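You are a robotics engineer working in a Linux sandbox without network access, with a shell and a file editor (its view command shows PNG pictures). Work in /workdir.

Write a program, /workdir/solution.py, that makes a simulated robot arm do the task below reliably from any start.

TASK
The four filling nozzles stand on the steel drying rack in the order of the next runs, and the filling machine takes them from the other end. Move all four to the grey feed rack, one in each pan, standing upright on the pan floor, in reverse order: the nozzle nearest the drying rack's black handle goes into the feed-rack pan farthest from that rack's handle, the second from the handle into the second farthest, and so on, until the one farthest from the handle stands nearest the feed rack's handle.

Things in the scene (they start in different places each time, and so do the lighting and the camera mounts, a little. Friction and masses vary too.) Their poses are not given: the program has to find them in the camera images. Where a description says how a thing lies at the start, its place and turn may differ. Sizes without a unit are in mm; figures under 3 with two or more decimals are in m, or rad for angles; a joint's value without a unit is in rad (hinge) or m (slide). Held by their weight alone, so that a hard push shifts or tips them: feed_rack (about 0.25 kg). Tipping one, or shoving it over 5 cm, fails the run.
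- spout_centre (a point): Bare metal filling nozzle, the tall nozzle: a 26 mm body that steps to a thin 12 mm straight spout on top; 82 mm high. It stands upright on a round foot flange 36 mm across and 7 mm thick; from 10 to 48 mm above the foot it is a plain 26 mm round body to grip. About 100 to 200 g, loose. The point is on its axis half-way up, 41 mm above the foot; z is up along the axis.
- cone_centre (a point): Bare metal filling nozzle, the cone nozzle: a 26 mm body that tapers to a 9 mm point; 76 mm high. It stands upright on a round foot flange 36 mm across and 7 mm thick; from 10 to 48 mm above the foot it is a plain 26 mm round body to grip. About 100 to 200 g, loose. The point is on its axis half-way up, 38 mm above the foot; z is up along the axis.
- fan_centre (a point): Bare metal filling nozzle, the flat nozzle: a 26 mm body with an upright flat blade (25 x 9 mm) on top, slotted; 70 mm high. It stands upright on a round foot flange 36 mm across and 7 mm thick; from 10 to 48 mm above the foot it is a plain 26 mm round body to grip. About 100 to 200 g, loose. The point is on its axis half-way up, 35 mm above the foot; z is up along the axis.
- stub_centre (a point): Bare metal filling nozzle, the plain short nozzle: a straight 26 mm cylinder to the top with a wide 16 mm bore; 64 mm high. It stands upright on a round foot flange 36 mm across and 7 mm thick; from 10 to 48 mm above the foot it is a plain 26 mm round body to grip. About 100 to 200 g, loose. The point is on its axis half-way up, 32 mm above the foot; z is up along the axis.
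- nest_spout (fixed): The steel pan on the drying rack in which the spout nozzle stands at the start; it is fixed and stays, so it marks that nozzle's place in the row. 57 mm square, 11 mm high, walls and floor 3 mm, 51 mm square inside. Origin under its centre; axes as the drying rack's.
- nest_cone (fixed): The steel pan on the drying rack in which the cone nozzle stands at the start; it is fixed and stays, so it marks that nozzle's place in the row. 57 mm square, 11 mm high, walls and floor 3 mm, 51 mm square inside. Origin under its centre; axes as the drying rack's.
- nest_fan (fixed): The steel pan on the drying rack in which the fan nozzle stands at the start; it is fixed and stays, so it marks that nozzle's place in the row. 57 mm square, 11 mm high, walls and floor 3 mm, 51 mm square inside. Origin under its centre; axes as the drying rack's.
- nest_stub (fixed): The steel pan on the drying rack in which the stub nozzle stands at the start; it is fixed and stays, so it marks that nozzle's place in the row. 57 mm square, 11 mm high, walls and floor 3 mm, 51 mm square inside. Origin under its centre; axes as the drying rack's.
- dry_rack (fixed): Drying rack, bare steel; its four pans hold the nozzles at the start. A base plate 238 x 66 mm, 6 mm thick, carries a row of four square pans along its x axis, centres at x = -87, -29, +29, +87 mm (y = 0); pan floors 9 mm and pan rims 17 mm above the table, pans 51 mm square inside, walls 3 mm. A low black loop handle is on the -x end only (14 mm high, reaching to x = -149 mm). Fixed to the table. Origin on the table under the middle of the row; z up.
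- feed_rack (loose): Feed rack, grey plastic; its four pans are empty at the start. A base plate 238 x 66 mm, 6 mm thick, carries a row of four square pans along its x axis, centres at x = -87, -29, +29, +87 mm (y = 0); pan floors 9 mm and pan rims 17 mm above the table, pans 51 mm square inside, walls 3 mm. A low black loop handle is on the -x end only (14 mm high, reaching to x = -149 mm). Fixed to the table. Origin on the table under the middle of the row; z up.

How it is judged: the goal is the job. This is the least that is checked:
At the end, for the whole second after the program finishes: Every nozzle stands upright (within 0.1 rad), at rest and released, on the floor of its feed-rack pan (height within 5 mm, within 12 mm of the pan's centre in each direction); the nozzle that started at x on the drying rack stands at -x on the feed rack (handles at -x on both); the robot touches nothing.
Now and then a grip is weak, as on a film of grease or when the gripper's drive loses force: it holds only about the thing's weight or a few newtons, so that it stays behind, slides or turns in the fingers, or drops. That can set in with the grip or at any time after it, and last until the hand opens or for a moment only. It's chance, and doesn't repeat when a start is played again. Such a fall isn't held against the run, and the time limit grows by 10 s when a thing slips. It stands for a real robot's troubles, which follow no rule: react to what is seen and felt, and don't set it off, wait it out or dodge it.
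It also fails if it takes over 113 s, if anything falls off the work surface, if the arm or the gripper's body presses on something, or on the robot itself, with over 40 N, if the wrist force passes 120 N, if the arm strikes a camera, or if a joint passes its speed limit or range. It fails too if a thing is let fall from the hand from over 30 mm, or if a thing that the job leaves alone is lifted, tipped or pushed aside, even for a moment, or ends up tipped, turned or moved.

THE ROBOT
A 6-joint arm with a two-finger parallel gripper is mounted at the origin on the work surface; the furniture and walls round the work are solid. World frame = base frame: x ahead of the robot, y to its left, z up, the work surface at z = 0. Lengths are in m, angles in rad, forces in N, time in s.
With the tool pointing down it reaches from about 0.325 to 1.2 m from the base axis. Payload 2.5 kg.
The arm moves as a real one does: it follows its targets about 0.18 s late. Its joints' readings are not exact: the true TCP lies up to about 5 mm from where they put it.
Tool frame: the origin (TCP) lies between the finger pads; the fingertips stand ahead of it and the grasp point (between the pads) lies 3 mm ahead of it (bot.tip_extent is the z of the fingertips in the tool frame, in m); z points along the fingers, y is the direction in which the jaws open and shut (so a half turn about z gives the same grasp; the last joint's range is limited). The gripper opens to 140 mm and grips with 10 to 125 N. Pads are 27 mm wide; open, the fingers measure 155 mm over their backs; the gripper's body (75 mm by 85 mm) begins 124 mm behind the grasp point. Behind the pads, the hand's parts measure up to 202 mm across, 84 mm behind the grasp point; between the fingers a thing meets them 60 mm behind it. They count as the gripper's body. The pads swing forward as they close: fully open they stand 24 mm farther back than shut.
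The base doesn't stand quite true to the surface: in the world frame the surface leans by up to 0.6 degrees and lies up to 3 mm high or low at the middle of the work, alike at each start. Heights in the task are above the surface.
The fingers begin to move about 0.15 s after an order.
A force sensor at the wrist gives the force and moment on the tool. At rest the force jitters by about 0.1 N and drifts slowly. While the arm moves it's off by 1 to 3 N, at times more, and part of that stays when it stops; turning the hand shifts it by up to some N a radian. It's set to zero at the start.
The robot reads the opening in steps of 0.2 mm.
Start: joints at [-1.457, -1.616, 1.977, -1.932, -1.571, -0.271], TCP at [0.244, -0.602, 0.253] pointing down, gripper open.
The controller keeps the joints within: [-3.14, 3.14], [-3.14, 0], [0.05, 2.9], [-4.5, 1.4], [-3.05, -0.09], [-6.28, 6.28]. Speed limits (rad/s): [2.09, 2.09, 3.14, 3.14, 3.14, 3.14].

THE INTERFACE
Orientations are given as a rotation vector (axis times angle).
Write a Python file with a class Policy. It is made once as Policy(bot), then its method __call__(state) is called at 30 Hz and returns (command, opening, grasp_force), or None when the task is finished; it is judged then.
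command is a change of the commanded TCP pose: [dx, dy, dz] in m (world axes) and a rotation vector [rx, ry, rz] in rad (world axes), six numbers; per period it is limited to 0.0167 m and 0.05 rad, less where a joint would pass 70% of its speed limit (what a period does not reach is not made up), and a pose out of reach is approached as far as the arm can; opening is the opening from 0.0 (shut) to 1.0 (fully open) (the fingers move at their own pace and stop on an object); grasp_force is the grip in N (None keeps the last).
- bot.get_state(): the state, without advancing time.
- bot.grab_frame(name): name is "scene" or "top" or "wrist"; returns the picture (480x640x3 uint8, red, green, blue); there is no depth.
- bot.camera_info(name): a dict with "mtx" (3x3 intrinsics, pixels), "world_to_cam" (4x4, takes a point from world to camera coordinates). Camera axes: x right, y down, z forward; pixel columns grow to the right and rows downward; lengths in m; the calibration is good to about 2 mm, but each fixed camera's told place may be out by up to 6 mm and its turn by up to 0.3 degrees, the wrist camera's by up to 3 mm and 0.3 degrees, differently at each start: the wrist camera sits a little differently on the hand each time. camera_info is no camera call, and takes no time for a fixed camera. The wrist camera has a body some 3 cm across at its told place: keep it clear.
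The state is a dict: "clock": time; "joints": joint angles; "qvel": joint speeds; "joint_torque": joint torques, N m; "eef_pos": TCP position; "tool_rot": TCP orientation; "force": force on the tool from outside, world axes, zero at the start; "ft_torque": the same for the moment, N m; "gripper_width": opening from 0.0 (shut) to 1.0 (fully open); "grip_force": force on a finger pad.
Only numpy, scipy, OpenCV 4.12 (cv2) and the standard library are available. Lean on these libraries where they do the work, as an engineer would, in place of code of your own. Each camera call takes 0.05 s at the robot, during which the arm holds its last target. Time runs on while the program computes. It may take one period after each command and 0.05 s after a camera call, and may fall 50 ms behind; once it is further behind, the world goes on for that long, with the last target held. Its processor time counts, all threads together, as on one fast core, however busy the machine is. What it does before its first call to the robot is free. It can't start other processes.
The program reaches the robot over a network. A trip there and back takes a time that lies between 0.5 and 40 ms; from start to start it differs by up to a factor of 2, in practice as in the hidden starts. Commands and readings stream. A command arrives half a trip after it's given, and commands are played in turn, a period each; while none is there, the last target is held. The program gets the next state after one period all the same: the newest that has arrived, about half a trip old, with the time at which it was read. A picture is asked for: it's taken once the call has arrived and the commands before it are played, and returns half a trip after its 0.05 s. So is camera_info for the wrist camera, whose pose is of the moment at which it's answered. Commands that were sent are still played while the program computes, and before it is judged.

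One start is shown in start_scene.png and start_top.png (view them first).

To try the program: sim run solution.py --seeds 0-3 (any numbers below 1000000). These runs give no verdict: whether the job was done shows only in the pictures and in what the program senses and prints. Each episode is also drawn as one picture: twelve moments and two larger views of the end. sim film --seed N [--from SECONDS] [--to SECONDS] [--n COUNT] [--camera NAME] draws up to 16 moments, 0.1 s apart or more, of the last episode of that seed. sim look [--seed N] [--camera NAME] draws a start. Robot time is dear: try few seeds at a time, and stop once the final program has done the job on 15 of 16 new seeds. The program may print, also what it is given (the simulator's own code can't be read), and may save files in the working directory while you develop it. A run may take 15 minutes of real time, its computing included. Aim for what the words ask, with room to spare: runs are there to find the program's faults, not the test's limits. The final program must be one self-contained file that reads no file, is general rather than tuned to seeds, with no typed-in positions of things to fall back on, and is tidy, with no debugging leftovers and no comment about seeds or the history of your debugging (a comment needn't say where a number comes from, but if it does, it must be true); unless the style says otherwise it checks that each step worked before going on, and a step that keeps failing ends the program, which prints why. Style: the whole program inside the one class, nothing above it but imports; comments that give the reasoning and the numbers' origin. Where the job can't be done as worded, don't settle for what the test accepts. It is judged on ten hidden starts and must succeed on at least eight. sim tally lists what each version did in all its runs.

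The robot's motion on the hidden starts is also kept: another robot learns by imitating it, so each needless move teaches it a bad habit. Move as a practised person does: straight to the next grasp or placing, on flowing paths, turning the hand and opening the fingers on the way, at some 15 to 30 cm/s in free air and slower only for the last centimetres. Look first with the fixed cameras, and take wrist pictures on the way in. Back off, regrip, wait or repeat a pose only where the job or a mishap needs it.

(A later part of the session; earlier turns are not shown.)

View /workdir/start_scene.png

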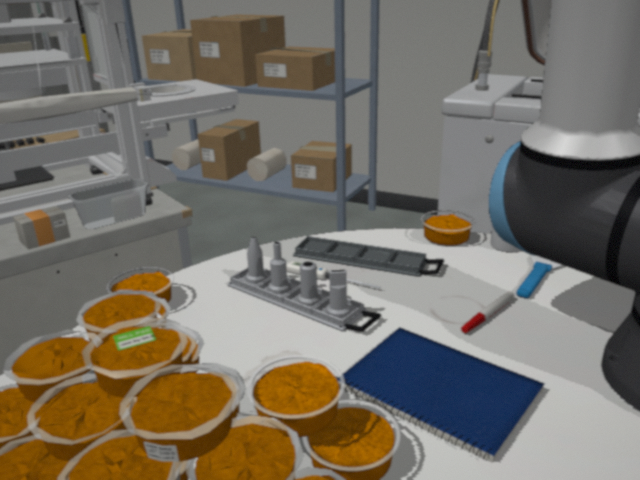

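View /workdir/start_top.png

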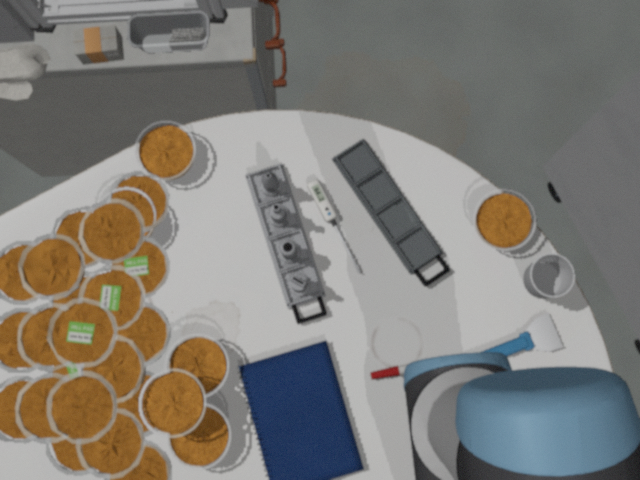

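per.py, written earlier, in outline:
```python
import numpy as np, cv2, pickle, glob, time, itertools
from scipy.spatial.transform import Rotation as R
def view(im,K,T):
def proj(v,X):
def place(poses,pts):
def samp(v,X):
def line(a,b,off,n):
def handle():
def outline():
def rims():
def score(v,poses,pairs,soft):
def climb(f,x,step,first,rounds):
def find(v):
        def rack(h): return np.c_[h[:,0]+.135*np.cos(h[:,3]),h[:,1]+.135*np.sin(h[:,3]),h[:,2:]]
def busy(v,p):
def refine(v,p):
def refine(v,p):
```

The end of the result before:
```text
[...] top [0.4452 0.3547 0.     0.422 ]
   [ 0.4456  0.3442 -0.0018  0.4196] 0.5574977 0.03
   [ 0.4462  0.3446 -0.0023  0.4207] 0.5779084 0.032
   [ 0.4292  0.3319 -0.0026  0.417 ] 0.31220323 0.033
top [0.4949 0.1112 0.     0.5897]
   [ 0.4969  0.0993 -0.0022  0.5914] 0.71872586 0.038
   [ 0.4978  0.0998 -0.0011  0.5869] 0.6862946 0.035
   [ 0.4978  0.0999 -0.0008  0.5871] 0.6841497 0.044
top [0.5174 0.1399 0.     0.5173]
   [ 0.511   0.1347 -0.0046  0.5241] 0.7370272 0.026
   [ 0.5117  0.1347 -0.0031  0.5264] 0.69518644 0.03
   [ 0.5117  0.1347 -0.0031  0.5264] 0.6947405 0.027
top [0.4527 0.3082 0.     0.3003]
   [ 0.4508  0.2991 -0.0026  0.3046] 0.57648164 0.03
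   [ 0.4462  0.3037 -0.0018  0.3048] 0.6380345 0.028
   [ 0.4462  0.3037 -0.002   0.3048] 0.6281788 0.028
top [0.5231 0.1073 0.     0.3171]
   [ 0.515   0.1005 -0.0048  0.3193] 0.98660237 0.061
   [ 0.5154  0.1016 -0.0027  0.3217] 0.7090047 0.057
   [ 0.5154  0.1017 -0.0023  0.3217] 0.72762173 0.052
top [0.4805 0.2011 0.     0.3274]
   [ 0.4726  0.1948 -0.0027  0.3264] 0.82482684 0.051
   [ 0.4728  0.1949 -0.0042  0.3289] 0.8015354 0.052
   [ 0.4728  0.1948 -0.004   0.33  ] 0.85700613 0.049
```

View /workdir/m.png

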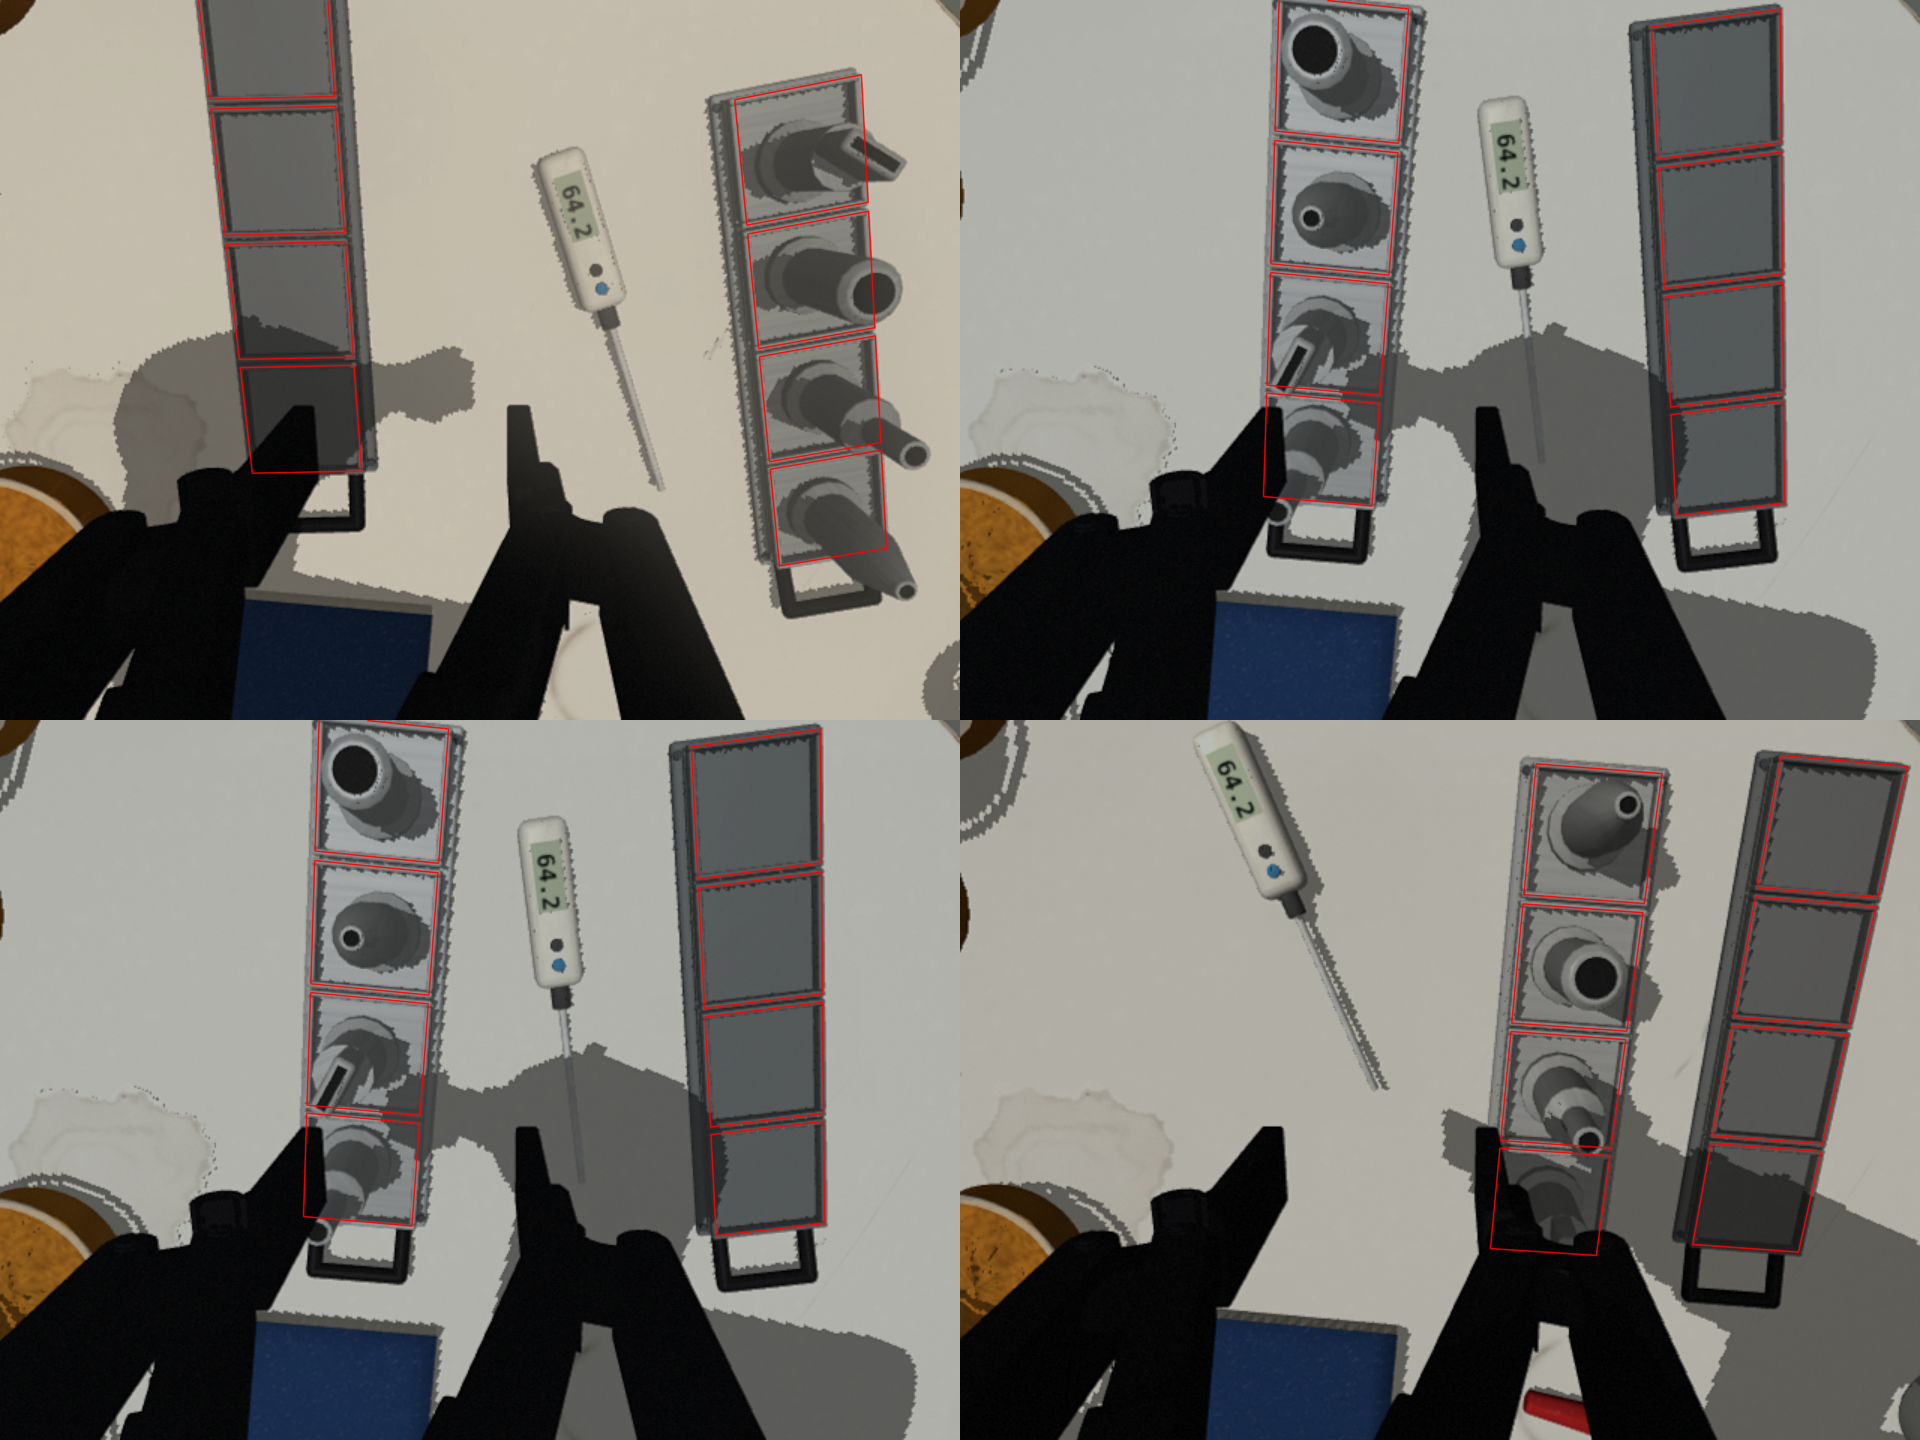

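```bash
cd /workdir; cat > t2.py <<'E'
from per import *
import cProfile
im,ci=pickle.load(open(sorted(glob.glob('d/p*'))[0],'rb'))['top']; v=view(im,ci['mtx'],ci['world_to_cam'])
cProfile.run('find(v)',sort='tottime')
np.set_printoptions(precision=4,suppress=True)
# picture timing + fingertips
for f in sorted(glob.glob('d/q*')):
    D,L=pickle.load(open(f,'rb'))
    def T(s): M=np.eye(4); M[:3,:3]=R.from_rotvec(s['tool_rot']).as_matrix(); M[:3,3]=s['eef_pos']; return M
    he=D[4][2]['world_to_cam']@T(D[4][5]); K=D[4][2]['mtx']
    print(np.linalg.inv(he))
    _,im,ci,*_=D[0]; C=find(view(im,ci['mtx'],ci['world_to_cam']))
    c=min(C[:2],key=lambda c:c[1][1])
    for i in (2,3,4):
        _,im,ci,a,b,e=D[i]
        for s in (a,b):
            v=view(im,K,he@np.linalg.inv(T(s))); print(i,s['clock'],s['eef_pos'],refine(v,c[1]))
    for i in (4,7,8):
        im=D[i][1]; print(im[280,335:365].max(1), im[262:280,350].max(1))
E
python3 t2.py | grep -v '0.000 *0.00[0-9] *0.000' | head -120
```

```text
         9261 function calls (9260 primitive calls) in 1.239 seconds

   Ordered by: internal time

   ncalls  tottime  percall  cumtime  percall filename:lineno(function)
       36    1.169    0.032    1.169    0.032 {filter2D}
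        1    0.020    0.020    1.239    1.239 per.py:45(find)
       61    0.014    0.000    0.014    0.000 per.py:7(proj)
        1    0.003    0.003    0.003    0.003 _shape_base_impl.py:676(dstack)
        1    0.001    0.001    0.001    0.001 {morphologyEx}
       60    0.001    0.000    0.022    0.000 per.py:34(score)
        6    0.001    0.000    0.030    0.005 per.py:37(climb)
       61    0.000    0.000    0.018    0.000 per.py:12(samp)
       30    0.000    0.000    0.025    0.001 per.py:63(<lambda>)
        1    0.000    0.000    1.239    1.239 {built-in method builtins.exec}
        1    0.000    0.000    0.001    0.001 _function_base_impl.py:4025(_median)
      2/1    0.000    0.000    0.001    0.001 _function_base_impl.py:3857(_ureduce)
        1    0.000    0.000    0.001    0.001 _nanfunctions_impl.py:1058(_nanmedian1d)
        1    0.000    0.000    1.239    1.239 <string>:1(<module>)
        1    0.000    0.000    0.001    0.001 _nanfunctions_impl.py:1126(nanmedian)
        1    0.000    0.000    0.001    0.001 _nanfunctions_impl.py:1075(_nanmedian)
        1    0.000    0.000    0.001    0.001 _function_base_impl.py:3936(median)


[[ 0.0001 -0.9679 -0.2514  0.0843]
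 [ 1.      0.0003 -0.0006  0.0253]
 [ 0.0007 -0.2514  0.9679 -0.2016]
 [ 0.      0.      0.      1.    ]]
2 3.2917 [0.4087 0.0688 0.2256] (array([ 0.4951,  0.0959, -0.0038,  0.5777]), np.float32(0.78491193))
2 3.3583 [0.4123 0.0837 0.2249] (array([ 0.4979,  0.1132, -0.0035,  0.607 ]), np.float32(0.7850105))
3 3.8083 [0.4286 0.1523 0.2221] (array([ 0.4956,  0.0966, -0.0038,  0.583 ]), np.float32(0.8133734))
3 3.875 [0.4309 0.1617 0.2217] (array([ 0.4989,  0.1072, -0.004 ,  0.6021]), np.float32(0.8133157))
4 4.8917 [0.44 0.2  0.22] (array([ 0.4969,  0.0993, -0.0022,  0.5914]), np.float32(0.71867293))
4 4.9583 [0.44 0.2  0.22] (array([ 0.4969,  0.0995, -0.0019,  0.592 ]), np.float32(0.71841))
[201 204 192  59  46  46  48  50  49  48  50  48  50  50  49  51  50  50
  47  77 162 203 201 199 198 199 198 198 199 199] [201 200 199 200 201 201 205 186  60  51  52  54  54  52  52  52  52  51]
[195 197 185  55  43  45  48  48  47  48  48  46  48  49  50  48  49  50
  47  76 157 200 195 195 194 194 195 193 193 194] [194 195 194 194 194 196 198 183  60  50  51  51  53  50  50  51  49  50]
[199 198 198 198 198 198 199 200 199 198 198 200 199 198 199 201 200 201
 199 200 200 199 199 198 198 199 199 199 198 199] [198 200 198 199 198 199 200 202 200 200 200 200 198 199 198 199 199 201]
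[[ 0.0001 -0.9679 -0.2514  0.0843]
 [ 1.      0.0003 -0.0006  0.0253]
 [ 0.0007 -0.2514  0.9679 -0.2016]
 [ 0.      0.      0.      1.    ]]
2 3.3083 [0.4082 0.0669 0.2256] (array([ 0.5089,  0.1292, -0.0025,  0.5082]), np.float32(0.6188188))
2 3.3917 [0.4127 0.0855 0.2249] (array([ 0.5112,  0.1513, -0.0033,  0.539 ]), np.float32(0.6044134))
3 3.85 [0.4283 0.1511 0.2221] (array([ 0.5096,  0.131 , -0.0023,  0.5169]), np.float32(0.6603302))
3 3.9333 [0.4312 0.1628 0.2216] (array([ 0.5128,  0.1446, -0.0028,  0.539 ]), np.float32(0.6596298))
4 4.9583 [0.44 0.2  0.22] (array([ 0.5109,  0.1347, -0.0043,  0.5238]), np.float32(0.7450505))
4 5.0333 [0.44 0.2  0.22] (array([ 0.511 ,  0.1347, -0.0046,  0.5241]), np.float32(0.7452396))
[170 169 170 168 169 169 171 167 120   0   4   6   7   6   9   6   4   5
  11  10   3   7   5   9   3  37  89  89  86  87] [87 88 88 88 87 88 87 90 80 18  5  7  3  8  7  7  2  7]
[93 93 91 93 93 93 93 91 67  4  4  9  8  3 10  5  7  5  9  8  8  7  8  7
  2 42 93 95 92 93] [92 92 92 91 93 93 93 96 87 22  6  7 11  7  9  9 10 10]
[94 95 95 96 95 95 95 95 95 94 96 95 95 95 95 96 95 94 95 96 96 96 96 96
 96 95 96 95 95 96] [95 96 95 97 96 95 95 95 95 95 95 94 95 95 96 96 95 95]
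[[ 0.0001 -0.9679 -0.2514  0.0843]
 [ 1.      0.0003 -0.0006  0.0253]
 [ 0.0007 -0.2514  0.9679 -0.2016]
 [ 0.      0.      0.      1.    ]]
2 3.2917 [0.4087 0.0688 0.2255] (array([ 0.5133,  0.0982, -0.0044,  0.3073]), np.float32(0.666999))
2 3.3583 [0.4123 0.0837 0.2249] (array([ 0.516 ,  0.1161, -0.0049,  0.3368]), np.float32(0.6672364))
3 3.8083 [0.4286 0.1523 0.2221] (array([ 0.514 ,  0.0986, -0.0035,  0.3128]), np.float32(0.9333941))
3 3.875 [0.4309 0.1617 0.2217] (array([ 0.5173,  0.1097, -0.0037,  0.3317]), np.float32(0.9340286))
4 4.8917 [0.44 0.2  0.22] (array([ 0.515 ,  0.1004, -0.0047,  0.3193]), np.float32(0.98664135))
4 4.9583 [0.44 0.2  0.22] (array([ 0.515 ,  0.1004, -0.0047,  0.3193]), np.float32(0.98608))
[ 71  71  71  68  52  69  70  69  43   6   7   8   6   8   4   6   6   9
   6   7   4   8  10   1  34 117 191 185 184 187] [ 96 102 120  98  96  96 103 126 113  42   1   6   8   7  10   7   5   6]
[94 95 94 94 96 94 95 94 67  5  9  9  7  9  6  7  5  6  5  8  8  2  6  3
 14 44 77 73 72 75] [178 179 179 179 179 181 170 110  82  41   0   5   7   6   9   5   5   6]
[185 183 184 185 185 185 184 185 188 176  90  96  99 100  99  91  53  67
  72  74  75  71  51  51  75  79  76  77  77  76] [100 100  99 100 100 100 100 100  97  97  97  96  94  94  95  94  93  93]
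```

```bash
cd /workdir; cat > t3.py <<'E'
from per import *
np.set_printoptions(precision=4,suppress=True)
def T(s): M=np.eye(4); M[:3,:3]=R.from_rotvec(s['tool_rot']).as_matrix(); M[:3,3]=s['eef_pos']; return M
o=[];res=[]
tips=np.concatenate([np.concatenate([line([0,71.5*s,-2],[0,75.5*s,-2],[0,0,0],5)+np.array([[.0122,0,0],[.0098,0,0]]), line([9,70*s,-2],[-8,70*s,-2],[0,0,0],8)+np.array([[0,-.001*s,0],[0,.001*s,0]])]) for s in(-1,1)])
for f in sorted(glob.glob('d/p*')):
    D=pickle.load(open(f,'rb')); im,ci=D['wrist']; he=ci['world_to_cam']@T(D['st'])
    v=view(im,ci['mtx'],he)
    p,s=climb(lambda q:score(v,q,tips,2.),np.zeros(4),[.001,.001,.002,0],[5,5,3,0],6); print(p,s); res.append(p)
    big=cv2.resize(im,None,fx=4,fy=4,interpolation=0)
    for q in proj(v,place(p[None],tips.reshape(-1,3)))[0]: cv2.circle(big,tuple(np.int32(q*4+2)),1,(255,0,0),-1)
    o.append(np.hstack([big[1080:1440,320:560],big[1080:1440,1660:1900]]))
print(np.mean(res,0),np.std(res,0))
cv2.imwrite('m.png',np.vstack([np.hstack(o[i:i+4]) for i in (0,4,8)])[...,::-1])
# bores
Hh=dict(stub=.064,spout=.082,cone=.076,fan=.070)
for f in sorted(glob.glob('d/q*')):
    D,L=pickle.load(open(f,'rb')); _,im,ci,*_=D[0]; v=view(im,ci['mtx'],ci['world_to_cam']); C=find(v)
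    c=max(C[:2],key=lambda c:busy(v,c[1]))[1]
    _,im,ci,*_=D[7]; v=view(im,ci['mtx'],ci['world_to_cam']); p,_=refine(v,c)
    a=np.arange(16)*np.pi/8; e=np.c_[np.cos(a),np.sin(a),0*a]
    for x in PANS:
        c=np.r_[place(p[None],np.array([[x,0,.009]]))[0,0],0]; r=[]
        for k in('stub','spout','cone'):
          for rr in ((.0075,.008,.0085) if k=='stub' else np.arange(.002,.0051,.0005)):
            pr=np.stack([e*(rr+.0007),e*(rr-.0007)],1)+[0,0,Hh[k]]
            q,s=climb(lambda q:score(v,q,pr,1.),c,[.001,.001,0,0],[7,7,0,0],4); r.append((round(float(s),2),k,round(rr,4),(q-c)[:2]*1e3))
        r.sort(key=lambda t:-t[0]); print(r[:3])
E
python3 t3.py
```

View /workdir/m.png

```text
[ 0.0029  0.0011 -0.0017  0.    ] 0.8007612
[0.003  0.0012 0.002  0.    ] 0.68635947
[0.0048 0.0019 0.0011 0.    ] 0.8297797
[ 0.0023  0.002  -0.0027  0.    ] 0.8248288
[ 0.0017  0.0003 -0.0008  0.    ] 0.8295945
[ 0.0021  0.0005 -0.0011  0.    ] 0.82513106
[ 0.0008 -0.001   0.0014  0.    ] 0.80634284
[ 0.0022  0.0025 -0.001   0.    ] 0.5304831
[-0.      0.0023  0.001   0.    ] 0.80227906
[ 0.0036  0.0008 -0.0023  0.    ] 0.8306968
[ 0.0018  0.0028 -0.0013  0.    ] 0.5985272
[ 0.0016  0.0017 -0.0009  0.    ] 0.62916315
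[ 0.0022  0.0013 -0.0005  0.    ] [0.0012 0.001  0.0015 0.    ]
[(0.6, 'spout', np.float64(0.003), array([-0.2746,  4.1479])), (0.59, 'cone', np.float64(0.003), array([-2.2746, -1.    ])), (0.52, 'cone', np.float64(0.0035), array([-2.2746, -1.2746]))]
[(0.56, 'spout', np.float64(0.004), array([ 2.3754, -0.6246])), (0.55, 'cone', np.float64(0.004), array([ 1.5775, -5.    ])), (0.5, 'cone', np.float64(0.0045), array([ 1.7725, -5.1479]))]
[(0.58, 'stub', 0.008, array([2.4979, 3.4225])), (0.51, 'stub', 0.0075, array([2.4979, 3.2275])), (0.43, 'stub', 0.0085, array([2.4979, 3.2746]))]
[(0.43, 'spout', np.float64(0.002), array([-6.3754, -2.    ])), (0.43, 'cone', np.float64(0.002), array([-5., -5.])), (0.41, 'cone', np.float64(0.0025), array([-5.    , -4.7725]))]
[(0.62, 'spout', np.float64(0.0035), array([-5.5021,  2.3754])), (0.57, 'spout', np.float64(0.003), array([-5.    ,  2.2275])), (0.57, 'cone', np.float64(0.002), array([-7.    ,  1.1479]))]
[(0.65, 'spout', np.float64(0.002), array([-3.  ,  2.65])), (0.65, 'cone', np.float64(0.002), array([-5.2275,  3.2746])), (0.62, 'cone', np.float64(0.0025), array([-5.,  3.]))]
[(0.85, 'spout', np.float64(0.0025), array([ 2., -4.])), (0.84, 'cone', np.float64(0.003), array([ 1.1479, -3.    ])), (0.83, 'spout', np.float64(0.003), array([ 2., -4.]))]
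[(0.88, 'stub', 0.0075, array([-1.    ,  0.2746])), (0.88, 'stub', 0.008, array([-1.    ,  0.2746])), (0.59, 'stub', 0.0085, array([-1.    ,  0.1479]))]
[(0.26, 'stub', 0.0085, array([ 8.3471, -7.0725])), (0.25, 'cone', np.float64(0.0035), array([7.65, 7.65])), (0.25, 'cone', np.float64(0.004), array([7.    , 7.9246]))]
[(0.83, 'spout', np.float64(0.004), array([-0.    ,  1.3754])), (0.83, 'cone', np.float64(0.004), array([-1.5021, -0.6246])), (0.77, 'spout', np.float64(0.0035), array([-0.    ,  1.5021]))]
[(0.87, 'stub', 0.008, array([1., 3.])), (0.84, 'stub', 0.0075, array([1., 3.])), (0.7, 'stub', 0.0085, array([1., 3.]))]
[(0.88, 'cone', np.float64(0.003), array([3.7725, 2.4979])), (0.87, 'spout', np.float64(0.0025), array([2.3754, 3.4979])), (0.87, 'spout', np.float64(0.003), array([2.5021, 3.7725]))]
```

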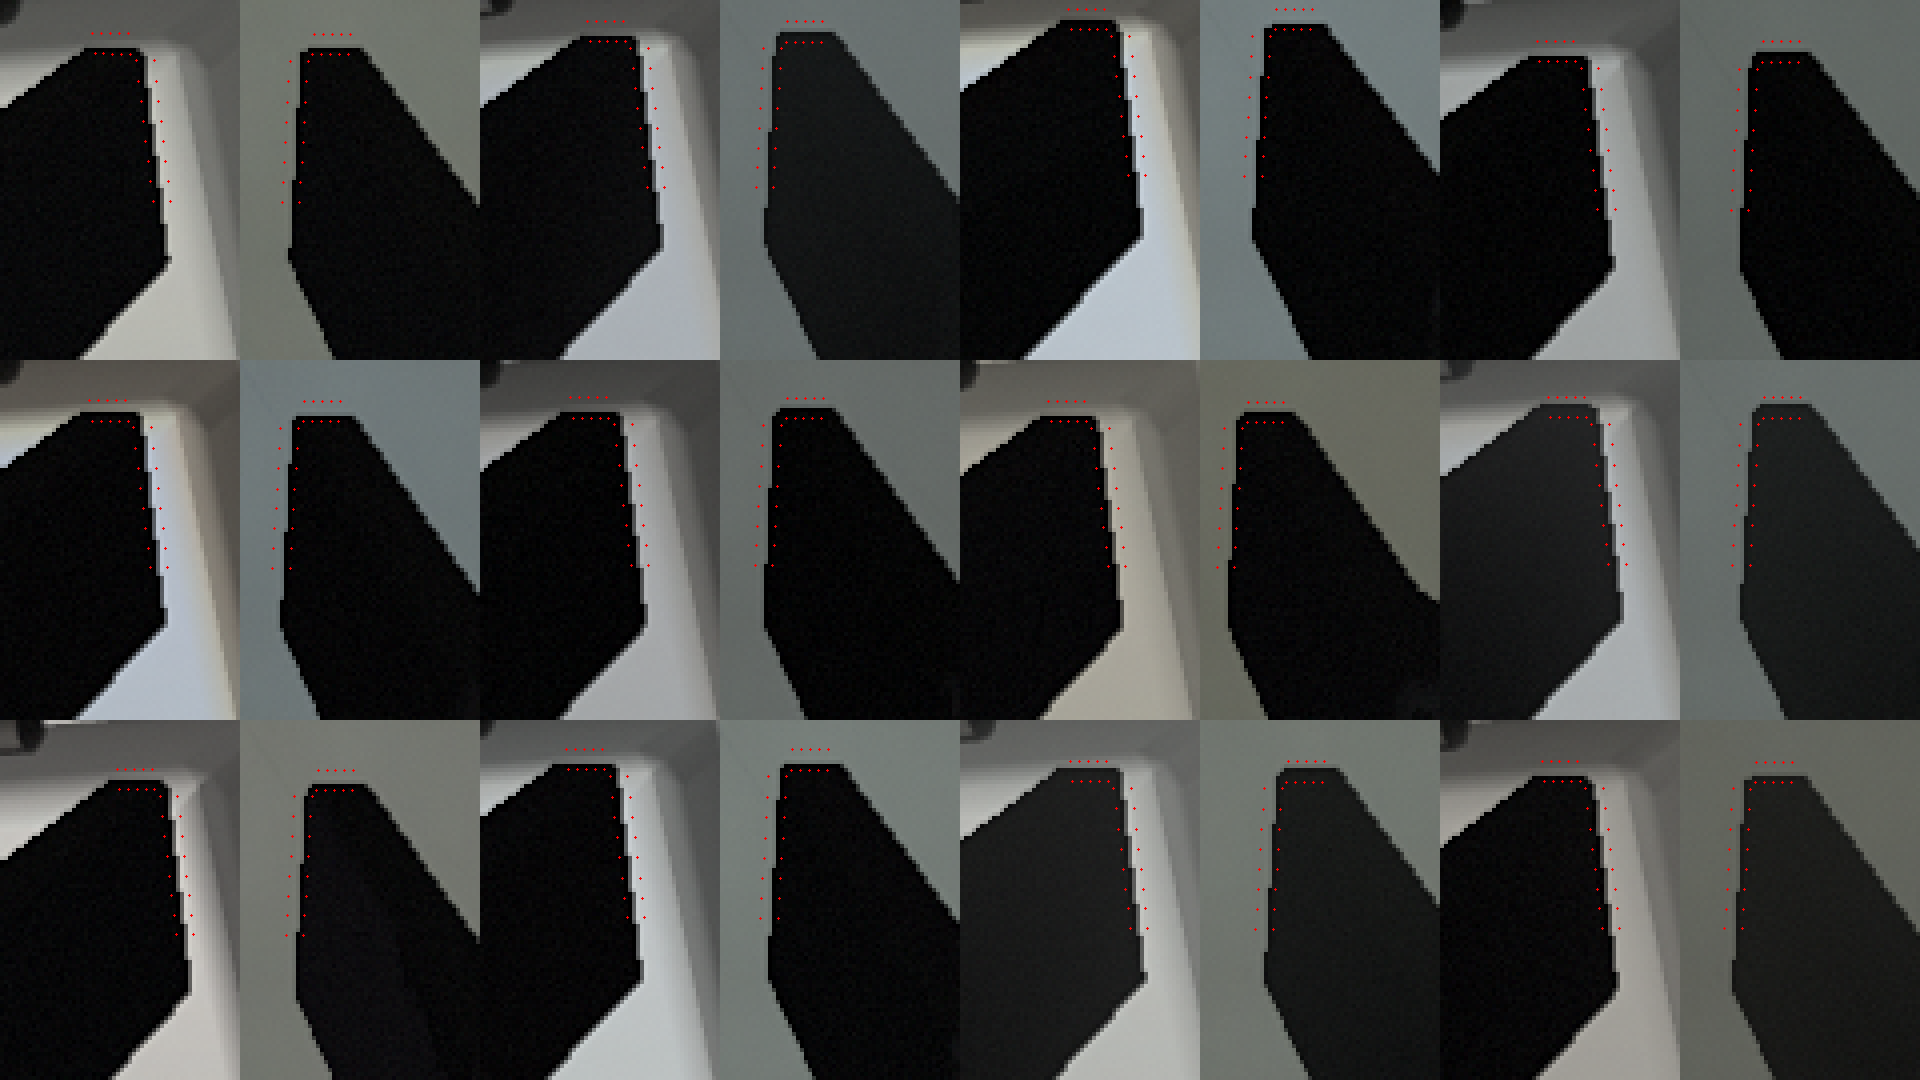

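```bash
cd /workdir; cat > solution.py <<'E'
import cv2
import numpy as np
from scipy.spatial.transform import Rotation


class Policy:
    DT = 1 / 30
    PAN_X = (-0.087, -0.029, 0.029, 0.087)
    FLOOR, RIM = 0.009, 0.017
    HEIGHT = {"stub": 0.064, "fan": 0.070, "cone": 0.076, "spout": 0.082}
    BORE = {"stub": 0.008, "cone": 0.0028, "spout": 0.004}
    SLOT = (0.010, 0.0022)
    STROKE = 0.140
    OPEN = 0.056
    GRIP_FORCE = 30.0
    GRIP_Z = 0.037
    HOVER_Z = 0.130
    CARRY_Z = 0.038
    SPEED, RAMP, TURN_SPEED = 0.28, 0.45, 1.0

    class Failure(Exception):
        pass

    def __init__(self, bot):
        cv2.setNumThreads(1)
        self.bot = bot
        self.handle, self.rims = self.handle_model(), self.rim_model()
        self.plan = np.zeros((0, 6))
        self.opening = self.STROKE
        self.script = self.job()

    def __call__(self, state):
        self.state = state
        try:
            next(self.script)
        except StopIteration:
            return None
        except self.Failure as why:
            print("Stopped:", why)
            return None
        step = self.plan[0] if len(self.plan) else np.zeros(6)
        self.plan = self.plan[1:]
        self.pos = self.pos + step[:3]
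        self.rot = Rotation.from_rotvec(step[3:]) * self.rot
        return step, self.opening / self.STROKE, self.GRIP_FORCE

    # ---------------------------------------------------------------- motion
    def goal(self):
        return self.pos + self.plan[:, :3].sum(0)

    def progress(self, length, speed):
        ramp = min(self.RAMP, np.sqrt(length * self.RAMP / speed))
        ramp = max(ramp, 0.15)
        n = int(np.ceil(max(length / speed + ramp, 2 * ramp) / self.DT))
        t = (np.arange(n) + 0.5) * self.DT
        v = 1 - np.cos(np.pi * np.minimum(np.minimum(t, t[::-1]) / ramp, 1))
        return np.r_[0, np.cumsum(v)] / v.sum()

    def stroke(self, way, rot=None, speed=SPEED):
        way = np.vstack([np.zeros(3), way])
        arc = np.r_[0, np.cumsum(np.linalg.norm(np.diff(way, axis=0), axis=1))]
        turn = np.zeros(3)
        if rot is not None:
            planned = Rotation.from_rotvec(self.plan[:, 3:].sum(0)) * self.rot
            turn = (rot * planned.inv()).as_rotvec()
        u = self.progress(max(arc[-1], np.linalg.norm(turn) * speed / self.TURN_SPEED), speed)
        track = np.column_stack([np.interp(u * arc[-1], arc, c) for c in way.T] + [np.outer(u, turn)])
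        steps = np.diff(track, axis=0)
        self.plan = np.pad(self.plan, ((0, max(0, len(steps) - len(self.plan))), (0, 0)))
        self.plan[:len(steps)] += steps

    def move_to(self, target, rot=None, speed=SPEED):
        self.stroke(target - self.goal(), rot, speed)

    def move_z(self, z, speed=SPEED):
        self.stroke([0, 0, z - self.goal()[2]], speed=speed)

    def move_xy(self, target, rot=None):
        self.stroke((target - self.goal()) * [1, 1, 0], rot)

    def play(self, left=0.0):
        while len(self.plan) * self.DT > left:
            yield

    def wait(self, seconds):
        for _ in range(round(seconds / self.DT)):
            yield

    @staticmethod
    def down(yaw):
        return Rotation.from_euler("xz", [np.pi, yaw])

    def hand_for(self, rack):
        radial = np.arctan2(rack[1], rack[0])
        return self.down(radial + (rack[3] - radial + np.pi / 2) % np.pi - np.pi / 2)

    def width(self):
        return self.state["gripper_width"] * self.STROKE

    # ---------------------------------------------------------------- pictures
    @staticmethod
    def matrix(pos, rot):
        m = np.eye(4)
        m[:3, :3], m[:3, 3] = rot.as_matrix(), pos
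        return m

    @staticmethod
    def make_view(image, mtx, to_cam):
        grey = np.log(cv2.cvtColor(image, cv2.COLOR_RGB2GRAY).astype(np.float32) + 15)
        return {"log": cv2.GaussianBlur(grey, (0, 0), 0.7), "proj": np.float32(mtx @ to_cam[:3]),
                "eye": np.linalg.inv(to_cam)[:3, 3]}

    def fixed_view(self, name):
        info = self.bot.camera_info(name)
        return self.make_view(self.bot.grab_frame(name), info["mtx"], info["world_to_cam"])

    def wrist_view(self):
        before = self.bot.get_state()
        image = self.bot.grab_frame("wrist")
        after = self.state = self.bot.get_state()
        f = np.clip(1 - 0.05 / max(after["clock"] - before["clock"], 0.05), 0, 1)
        pos = (1 - f) * before["eef_pos"] + f * after["eef_pos"]
        rot = Rotation.from_rotvec([before["tool_rot"], after["tool_rot"]]).mean([1 - f, f])
        tool = self.matrix(pos, rot)
        return dict(self.make_view(image, self.wrist_mtx, self.tool_to_cam @ np.linalg.inv(tool)), tool=tool)

    @staticmethod
    def project(view, points):
        h = np.float32(points) @ view["proj"][:, :3].T + view["proj"][:, 3]
        return h[..., :2] / h[..., 2:]

    @staticmethod
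    def unproject(view, pixel, z):
        ray = np.linalg.solve(view["proj"][:, :3], [*pixel, 1])
        return view["eye"] + ray * (z - view["eye"][2]) / ray[2]

    def sample(self, view, points):
        return cv2.remap(view["log"], self.project(view, points), None, cv2.INTER_LINEAR,
                         borderMode=cv2.BORDER_CONSTANT, borderValue=np.nan)

    @staticmethod
    def posed(poses, points):
        poses, points = np.float32(np.atleast_2d(poses)), np.float32(points).reshape(-1, 3)
        x, y, z, yaw = poses.T[:, :, None]
        c, s = np.cos(yaw), np.sin(yaw)
        px, py, pz = points.T
        return np.stack([x + c * px - s * py, y + s * px + c * py, z + pz], -1)

    def contrast(self, view, points, soft):
        v = self.sample(view, points)
        return np.nan_to_num(np.tanh((v[:, 0::2] - v[:, 1::2]) / soft))

    def match(self, view, poses, model, soft):
        return self.contrast(view, self.posed(poses, model), soft).mean(1)

    @staticmethod
    def search(score, x, step, reach, rounds):
        step = np.array(step, float)
        for _ in range(rounds):
            grid = np.stack(np.meshgrid(*[np.arange(-n, n + 1) for n in reach]), -1)
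            tries = x + grid.reshape(-1, len(x)) * step
            scores = score(tries)
            x = tries[scores.argmax()]
            step, reach = step * 0.65, (step > 0).astype(int)
        return x, scores.max()

    # ---------------------------------------------------------------- models
    @staticmethod
    def edge(start, end, bright, dark, n):
        line = np.linspace(start, end, n)
        return np.stack([line + bright, line + dark], 1) * 1e-3

    def handle_model(self):
        parts = []
        for s in (-1, 1):
            parts += [self.edge([-140, y, 11], [-125, y, 11], [0, 6 * s, 0], 0, 5) for y in (-22, 22)]
            parts.append(self.edge([-146, -16, 11], [-146, 16, 11], [6 * s, 0, 0], 0, 9))
        return np.concatenate(parts)

    def rim_model(self):
        parts = []
        for x in 1e3 * np.array(self.PAN_X):
            for w in (-27, 27):
                for s in (-2.2, 2.2):
                    parts.append(self.edge([x - 21, w, 16.5], [x + 21, w, 16.5], 0, [0, s, 0], 5))
                    parts.append(self.edge([x + w, -21, 16.5], [x + w, 21, 16.5], 0, [s, 0, 0], 5))
        return np.concatenate(parts)

    def outline_model(self, view, rack, gap):
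        eye = Rotation.from_euler("z", -rack[3]).apply(view["eye"] - rack[:3]) * 1e3
        parts = []
        for axis, side, plate, pans, half, n in ((1, -1, 33, 28.5, 112, 24), (1, 1, 33, 28.5, 112, 24),
                                                 (0, 1, 119, 115.5, 25, 10)):
            out, along = side * np.eye(3)[axis], np.eye(3)[1 - axis]
            r, z = max([(plate, 0), (plate, 6), (pans, 17)], key=lambda e: (e[0] - eye @ out) / (eye[2] - e[1]))
            mid = r * out + [0, 0, z]
            parts.append(self.edge(mid - half * along, mid + half * along, gap * out, -gap * out, n))
        return np.concatenate(parts)

    def bore_model(self, kind):
        if kind == "fan":
            a, b = 1e3 * np.array(self.SLOT)
            parts = [self.edge([1 - a, s * b, 0], [a - 1, s * b, 0], [0, 0.8 * s, 0], [0, -0.8 * s, 0], 7) for s in (-1, 1)]
            parts += [self.edge([s * a, -1, 0], [s * a, 1, 0], [0.8 * s, 0, 0], [-0.8 * s, 0, 0], 3) for s in (-1, 1)]
            pairs = np.concatenate(parts)
        else:
            a = np.arange(20) * np.pi / 10
            out = np.c_[np.cos(a), np.sin(a), 0 * a]
            pairs = np.stack([out * (self.BORE[kind] + 0.0007), out * (self.BORE[kind] - 0.0007)], 1)
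        return pairs + [0, 0, self.HEIGHT[kind]]

    # ---------------------------------------------------------------- perception
    def calibrate_wrist(self):
        info = self.bot.camera_info("wrist")
        self.wrist_mtx = info["mtx"]
        told = info["world_to_cam"] @ self.matrix(self.pos, self.rot)
        view = self.make_view(self.bot.grab_frame("wrist"), self.wrist_mtx, told)
        z = 1e3 * self.bot.tip_extent - 24
        parts = []
        for s in (-1, 1):
            parts.append(self.edge([13.5, 71 * s, z], [13.5, 75 * s, z], [0.6, 0, 0], [-0.6, 0, 0], 6))
            parts.append(self.edge([11, 70 * s, z], [-11, 70 * s, z], [0, -0.6 * s, 0], [0, 0.6 * s, 0], 10))
        tips = np.concatenate(parts)
        shift, score = self.search(lambda p: self.match(view, p, tips, 2.0), np.zeros(4),
                                   [0.0008, 0.0008, 0.0015, 0], [6, 6, 3, 0], 5)
        self.log("calib", shift, score)
        self.tool_to_cam = told @ self.matrix(shift[:3] * (score > 0.1), Rotation.identity())

    def find_racks(self, view):
        ridge = cv2.morphologyEx(view["log"], cv2.MORPH_BLACKHAT, np.ones((7, 7), np.uint8))
        peaks = np.argwhere((ridge > 0.3) & (ridge >= cv2.dilate(ridge, np.ones((1, 3), np.uint8)))
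                            | (ridge > 0.3) & (ridge >= cv2.dilate(ridge, np.ones((3, 1), np.uint8))))
        peaks = peaks[np.argsort(-ridge[tuple(peaks.T)])[:2000]]
        rays = np.linalg.solve(view["proj"][:, :3], np.c_[peaks[:, ::-1], np.ones(len(peaks))].T).T
        spots = view["eye"] + rays * (0.011 - view["eye"][2]) / rays[:, 2:]
        spots = spots[np.unique(np.rint(spots[:, :2] / 0.003), axis=0, return_index=True)[1]] * [1, 1, 0]
        bar = np.array([-0.146, 0, 0])
        yaws = np.arange(36) * np.pi / 18
        scores = np.array([self.match(view, np.c_[spots, np.full(len(spots), a)], (self.handle - bar)[::2], 0.6) for a in yaws])
        best, found = scores.max(0), []
        for _ in range(5):
            i = best.argmax()
            best[np.linalg.norm(spots - spots[i], axis=1) < 0.04] = -1
            pose = np.r_[spots[i], yaws[scores[:, i].argmax()]]
            outline = self.outline_model(view, np.r_[self.posed(pose, -bar)[0, 0], pose[3]], 2.5)
            pose, score = self.search(
                lambda p: self.match(view, p, self.handle - bar, 0.6) + self.match(view, p, outline - bar, 0.15),
                pose, [0.002, 0.002, 0, 0.015], [1, 1, 0, 14], 5)
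            found.append((score / 2, np.r_[self.posed(pose, -bar)[0, 0], pose[3]]))
        found.sort(key=lambda f: -f[0])
        self.log("racks", [round(float(f[0]), 2) for f in found])
        if found[1][0] < 0.45:
            raise self.Failure("the top camera does not show both racks")
        patch = np.mgrid[-0.016:0.016:12j, -0.016:0.016:12j, 0.02:0.02:1j].reshape(3, -1).T
        feed, dry = sorted((f[1] for f in found[:2]), key=lambda rack: np.median(
            [self.sample(view, self.posed(rack, patch + [x, 0, 0])).std() for x in self.PAN_X]))
        return dry, feed

    def rack_score(self, view, rack):
        outline = self.outline_model(view, rack, 1.2)
        return lambda p: (self.match(view, p, self.rims, 0.15) + 0.25 * self.match(view, p, outline, 0.3)
                          + 0.1 * self.match(view, p, self.handle, 0.6))

    def measure_racks(self, view):
        racks = [self.dry, self.feed]
        outlines = [self.outline_model(view, rack, 3) for rack in racks]
        shift, _ = self.search(
            lambda d: sum(2 * self.match(view, r + d, o, 0.3) + self.match(view, r + d, self.handle, 0.6)
                          for r, o in zip(racks, outlines)), np.zeros(4), [0.0025, 0.0025, 0, 0], [9, 9, 0, 0], 2)
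        fits = [self.search(self.rack_score(view, r + shift), r + shift, [0.0015, 0.0015, 0.004, 0.01], [3, 3, 1, 1], 7) for r in racks]
        self.log("measure", shift, fits)
        self.dry, self.feed = fits[0][0], fits[1][0]

    def pan(self, rack, i):
        return self.posed(rack, [self.PAN_X[i], 0, self.FLOOR])[0, 0].astype(float)

    def find_standing(self, view, foot, kind, reach=8):
        model = self.bore_model(kind)
        turn = kind == "fan"

        def score(p):
            c = self.contrast(view, self.posed(p, model), 0.6)
            return c.mean(1) - 0.5 * c.std(1)
        pose, s = self.search(score, np.r_[foot, 0], [0.001, 0.001, 0, turn * np.pi / 15], [reach, reach, 0, 7 * turn], 4)
        return pose[:3], s

    def route(self, start, end, others):
        chord = (end - start) * [1, 1, 0]
        side = np.array([-chord[1], chord[0], 0]) / max(np.linalg.norm(chord), 1e-6)
        u = np.linspace(0, 1, 60)[1:, None]
        a, b = np.mgrid[-0.1:0.1:21j, -0.1:0.1:21j].reshape(2, -1, 1, 1)
        ways = u * chord + 3 * u * (1 - u) * (a * (1 - u) + b * u) * side
        length = np.linalg.norm(np.diff(ways, axis=1), axis=2).sum(1)
        for other in others:
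            length[np.linalg.norm((start + ways - other)[..., :2], axis=2).min(1) < 0.050] = np.inf
        return ways[length.argmin()] if np.isfinite(length.min()) else None

    def log(self, *a):
        print(round(self.state["clock"], 2), *a)

    # ---------------------------------------------------------------- job
    def job(self):
        self.pos, self.rot = self.state["eef_pos"].copy(), Rotation.from_rotvec(self.state["tool_rot"])
        self.calibrate_wrist()
        self.dry, self.feed = self.find_racks(self.fixed_view("top"))
        self.opening = self.OPEN
        self.move_xy(self.pan(self.dry, 0), self.hand_for(self.dry))
        yield from self.play(0.3)
        self.move_z(self.HOVER_Z)
        yield from self.play(0.75)
        self.measure_racks(self.wrist_view())
        self.feet = [self.pan(self.dry, i) for i in range(4)]
        kinds = list(self.HEIGHT)
        for i in (0, 3, 1, 2):
            self.move_xy(self.feet[i], self.hand_for(self.dry))
            yield from self.play(0.15)
            view = self.wrist_view()
            fits = {k: self.find_standing(view, self.feet[i], k) for k in kinds}
            self.log(i, {k: (round(float(f[1]), 2), (f[0] - self.feet[i])[:2] * 1e3) for k, f in fits.items()})
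            kind = max(fits, key=lambda k: fits[k][1])
            kinds.remove(kind)
            foot = fits[kind][0]
            self.move_xy(foot)
            self.move_z(foot[2] + self.GRIP_Z, 0.2)
            yield from self.play()
            self.opening = 0
            yield from self.wait(0.5)
            self.log("grip", self.width(), self.state["grip_force"], self.state["force"])
            self.wrist_view()
            target = self.pan(self.feed, 3 - i)
            way = self.route(foot, target, [f for j, f in enumerate(self.feet) if j != i])
            self.move_z(max(self.dry[2], self.feed[2]) + self.CARRY_Z + self.GRIP_Z)
            yield from self.play(0.15)
            self.wrist_view()
            self.stroke(way, self.hand_for(self.feed))
            yield from self.play(0.2)
            self.wrist_view()
            self.move_z(target[2] + self.GRIP_Z + 0.002, 0.1)
            yield from self.play(0.1)
            f0 = self.state["force"][2]
            while self.state["force"][2] - f0 < 4 and self.pos[2] > target[2] + self.GRIP_Z - 0.006:
                if not len(self.plan):
                    self.plan = np.array([[0, 0, -0.015 * self.DT, 0, 0, 0]])
                yield
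            self.log("touch", self.state["eef_pos"][2] - target[2] - self.GRIP_Z, self.state["force"], self.width())
            self.plan = np.array([[0, 0, self.state["eef_pos"][2] - self.pos[2], 0, 0, 0]])
            self.opening = self.OPEN
            yield from self.wait(0.25)
            self.feet[i] = target
            self.move_z(self.feed[2] + self.HOVER_Z)
            yield from self.play(0.25)
            p, s = self.find_standing(self.wrist_view(), target, kind)
            self.log("placed", (p - target) * 1e3, s)
        yield from self.play()
E
cat > wrap.py <<'E'


import pickle as _pk, time as _t
np.set_printoptions(precision=4, suppress=True, linewidth=200)
_Base = Policy
class Policy(_Base):
    def __init__(s, bot):
        s._v = []; s._s = []
        super().__init__(bot)
    def make_view(s, image, mtx, to_cam):
        s._v.append(dict(im=image, K=mtx, T=to_cam, st=s.state))
        return _Base.make_view(image, mtx, to_cam)
    def __call__(s, st):
        try:
            r = super().__call__(st)
        except Exception:
            import traceback; print(traceback.format_exc()); r = None
        s._s.append(dict(st, cmd=s.pos.copy(), op=s.opening))
        if r is None:
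            name = '/workdir/d/r_%d.pkl' % int(s._v[1]['im'].astype(np.int64)[::40, ::40].sum() // 1 + _t.time() % 1000 * 1000000)
            _pk.dump(dict(v=s._v, s=s._s, dry=getattr(s,'dry',None), feed=getattr(s,'feed',None), he=s.tool_to_cam), open(name, 'wb')); print(name)
        return r
E
cat solution.py wrap.py > dev.py; sim run dev.py --seeds 0-2
```

```text
seed 0: ran (28.68 s)
  peaks (forces smoothed over 0.04 s; joint_speed as a share of its limit): {'wrist_N': 27.19, 'joint_speed': 0.44}
  printed:
    0.0 calib [-0.0017  0.0018 -0.0017  0.    ] 0.6657102
    0.0 racks [0.97, 0.89, 0.3, 0.23, 0.19]
    3.79 measure [-0.005  0.     0.     0.   ] [(array([ 0.4467,  0.3072, -0.0028,  0.3067]), np.float32(0.6187006)), (array([ 0.5127,  0.139 , -0.0036,  0.5258]), np.float32(0.6412913))]
    4.47 0 {'stub': (0.1, array([5., 7.])), 'fan': (0.3, array([-5.6971,  5.5775])), 'cone': (0.27, array([4.1479, 4.5775])), 'spout': (0.87, array([4.3754, 3.5775]))}
    5.88 grip 0.02436 30.066013634204865 [-2.5336 -1.3462  6.5927]
    8.74 touch -0.00169257705418481 [-2.2362 -1.6011  5.5184] 0.02436
    9.62 placed [ 1.5021 -0.4979  0.    ] 0.93687516
    10.6 3 {'stub': (0.91, array([ 0.5775, -1.6246])), 'fan': (0.24, array([-2.1479,  4.2746])), 'cone': (0.34, array([0.7979, 8.65  ]))}
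    11.97 grip 0.024708 29.96947689447552 [-2.2459 -1.0758  5.1517]
    14.57 touch 0.0022502294425458813 [-4.3599 -1.7456 12.3733] 0.024708
    15.43 placed [ 0.5021 -1.      0.    ] 0.93576247
    16.57 1 {'fan': (0.84, array([0.65, 1.  ])), 'cone': (0.51, array([-3.2746,  1.5021]))}
    17.93 grip 0.024011999999999995 29.679782688617706 [-2.6226 -0.9693  6.4595]
    20.51 touch -0.00053692729322663 [-4.149  -1.3175 14.5961] 0.024011999999999995
    21.39 placed [ 1.3754 -0.6246  0.    ] 0.89410645
    22.43 2 {'cone': (0.91, array([ 2.2746, -5.    ]))}
    23.8 grip 0.02436 30.011321946512908 [-2.416  -1.2318  6.052 ]
    26.27 touch 0.0008697366095679823 [-5.3779 -1.5204 14.5296] 0.02436
    27.12 placed [ 0.5775 -1.      0.    ] 0.9267215
    /workdir/d/r_23760778.pkl
seed 1: ran (29.44 s)
  peaks (forces smoothed over 0.04 s; joint_speed as a share of its limit): {'wrist_N': 32.64, 'joint_speed': 0.35}
  printed:
    0.0 calib [-0.0013 -0.0008 -0.0014  0.    ] 0.5740129
    0.0 racks [0.98, 0.95, 0.36, 0.2, 0.2]
    3.01 measure [ 0.0025 -0.0109  0.      0.    ] [(array([ 0.4968,  0.0992, -0.0048,  0.5837]), np.float32(0.78126234)), (array([ 0.4456,  0.3448, -0.0034,  0.421 ]), np.float32(0.28162166))]
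    3.67 0 {'stub': (0.13, array([-0.2746, -4.    ])), 'fan': (0.28, array([-0.7254, -7.6246])), 'cone': (0.71, array([-1.6246, -0.6246])), 'spout': (0.33, array([-0.4225, -1.    ]))}
    5.08 grip 0.024534 29.464384305679232 [-1.8184  1.9939  8.685 ]
    8.28 touch -0.002314556506605267 [-5.4178 -0.2897 15.362 ] 0.024534
    9.14 placed [2.6246 0.5775 0.    ] 0.91828966
    10.38 3 {'stub': (0.13, array([ 1.  , -5.65])), 'fan': (0.27, array([-1.0754, -1.    ])), 'spout': (0.18, array([3.3754, 6.3754]))}
    11.78 grip 0.024011999999999995 29.69909946899861 [-1.0524  1.0446  6.1948]
    14.4 touch 0.0016663971380633871 [-1.1781  0.8675  3.765 ] 0.024011999999999995
    15.23 placed [0.7254 0.4225 0.    ] 0.8681413
    16.53 1 {'stub': (0.19, array([-0.5021, -4.5021])), 'spout': (0.25, array([8.7979, 0.    ]))}
    17.93 grip 0.024534 29.82671022618888 [-1.5813  1.8862  7.7632]
    20.83 touch -0.0009799143003865612 [-4.3541 -1.1072 19.6419] 0.024534
    21.7 placed [-2.6246 -1.4979  0.    ] 0.92655635
    22.97 2 {'stub': (0.34, array([4.3754, 3.    ]))}
    24.37 grip 0.024882 29.627355867996812 [0.1894 1.7004 3.0823]
    27.02 touch 0.00020138603116140463 [-0.6264  0.9432  2.9419] 0.024882
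    27.89 placed [-0.1479 -0.5021  0.    ] 0.90931284
    /workdir/d/r_27707435.pkl
seed 2: ran (26.65 s, 0.07 s of it while the program computed)
  peaks (forces smoothed over 0.04 s; joint_speed as a share of its limit): {'wrist_N': 27.33, 'joint_speed': 0.39}
  printed:
    0.0 calib [-0.0022  0.0018 -0.0001  0.    ] 0.70364547
    0.0 racks [0.97, 0.92, 0.31, 0.24, 0.2]
    3.38 measure [-0.0066 -0.005   0.      0.    ] [(array([ 0.4738,  0.1978, -0.0033,  0.3264]), np.float32(0.7132348)), (array([ 0.5161,  0.1037, -0.0038,  0.3181]), np.float32(0.8432012))]
    4.11 0 {'stub': (0.13, array([-2.2746, -5.    ])), 'fan': (0.88, array([0.7254, 1.    ])), 'cone': (0.55, array([-2.9529, -1.2275])), 'spout': (0.38, array([ 0.1479, -2.8521]))}
    5.51 grip 0.024011999999999995 29.61666226387024 [-1.7109  0.0483  6.9345]
    8.28 touch -0.002140444981384451 [-3.6548  0.0153 14.541 ] 0.024011999999999995
    9.14 placed [ 2.     -0.1479  0.    ] 0.88382965
    9.91 3 {'stub': (0.09, array([4., 0.])), 'cone': (0.9, array([4.4225, 3.2746])), 'spout': (0.17, array([ 7.7254, -5.35  ]))}
    11.31 grip 0.02436 30.05899820117037 [-0.98   -0.1152  5.6996]
    13.71 touch 0.002189442971903127 [-0.2926  0.3739  2.8624] 0.024534
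    14.54 placed [-1.1479 -0.5775  0.    ] 0.953151
    15.34 1 {'stub': (0.15, array([0.4979, 0.4979])), 'spout': (0.86, array([0.8521, 2.4225]))}
    16.74 grip 0.024534 29.48961617646546 [0.1028 0.158  3.0924]
    19.04 touch -0.0007640149003313862 [-1.0493  0.064   2.8172] 0.024534
    19.91 placed [-0.5021 -0.6246  0.    ] 0.9475497
    20.68 2 {'stub': (0.54, array([1.1479, 4.    ]))}
    22.07 grip 0.024708 29.816980250817547 [-0.8996 -0.2693  5.5596]
    24.27 touch 0.0007563216655658636 [-4.0733  0.3409 15.4256] 0.024708
    25.1 placed [ 1.     -0.4979  0.    ] 0.94800425
    /workdir/d/r_39369447.pkl
seed 0 drawn, picture: /workdir/pics/film_20_0.png
seed 1 drawn, picture: /workdir/pics/film_20_1.png
seed 2 drawn, picture: /workdir/pics/film_20_2.png
3 run
```

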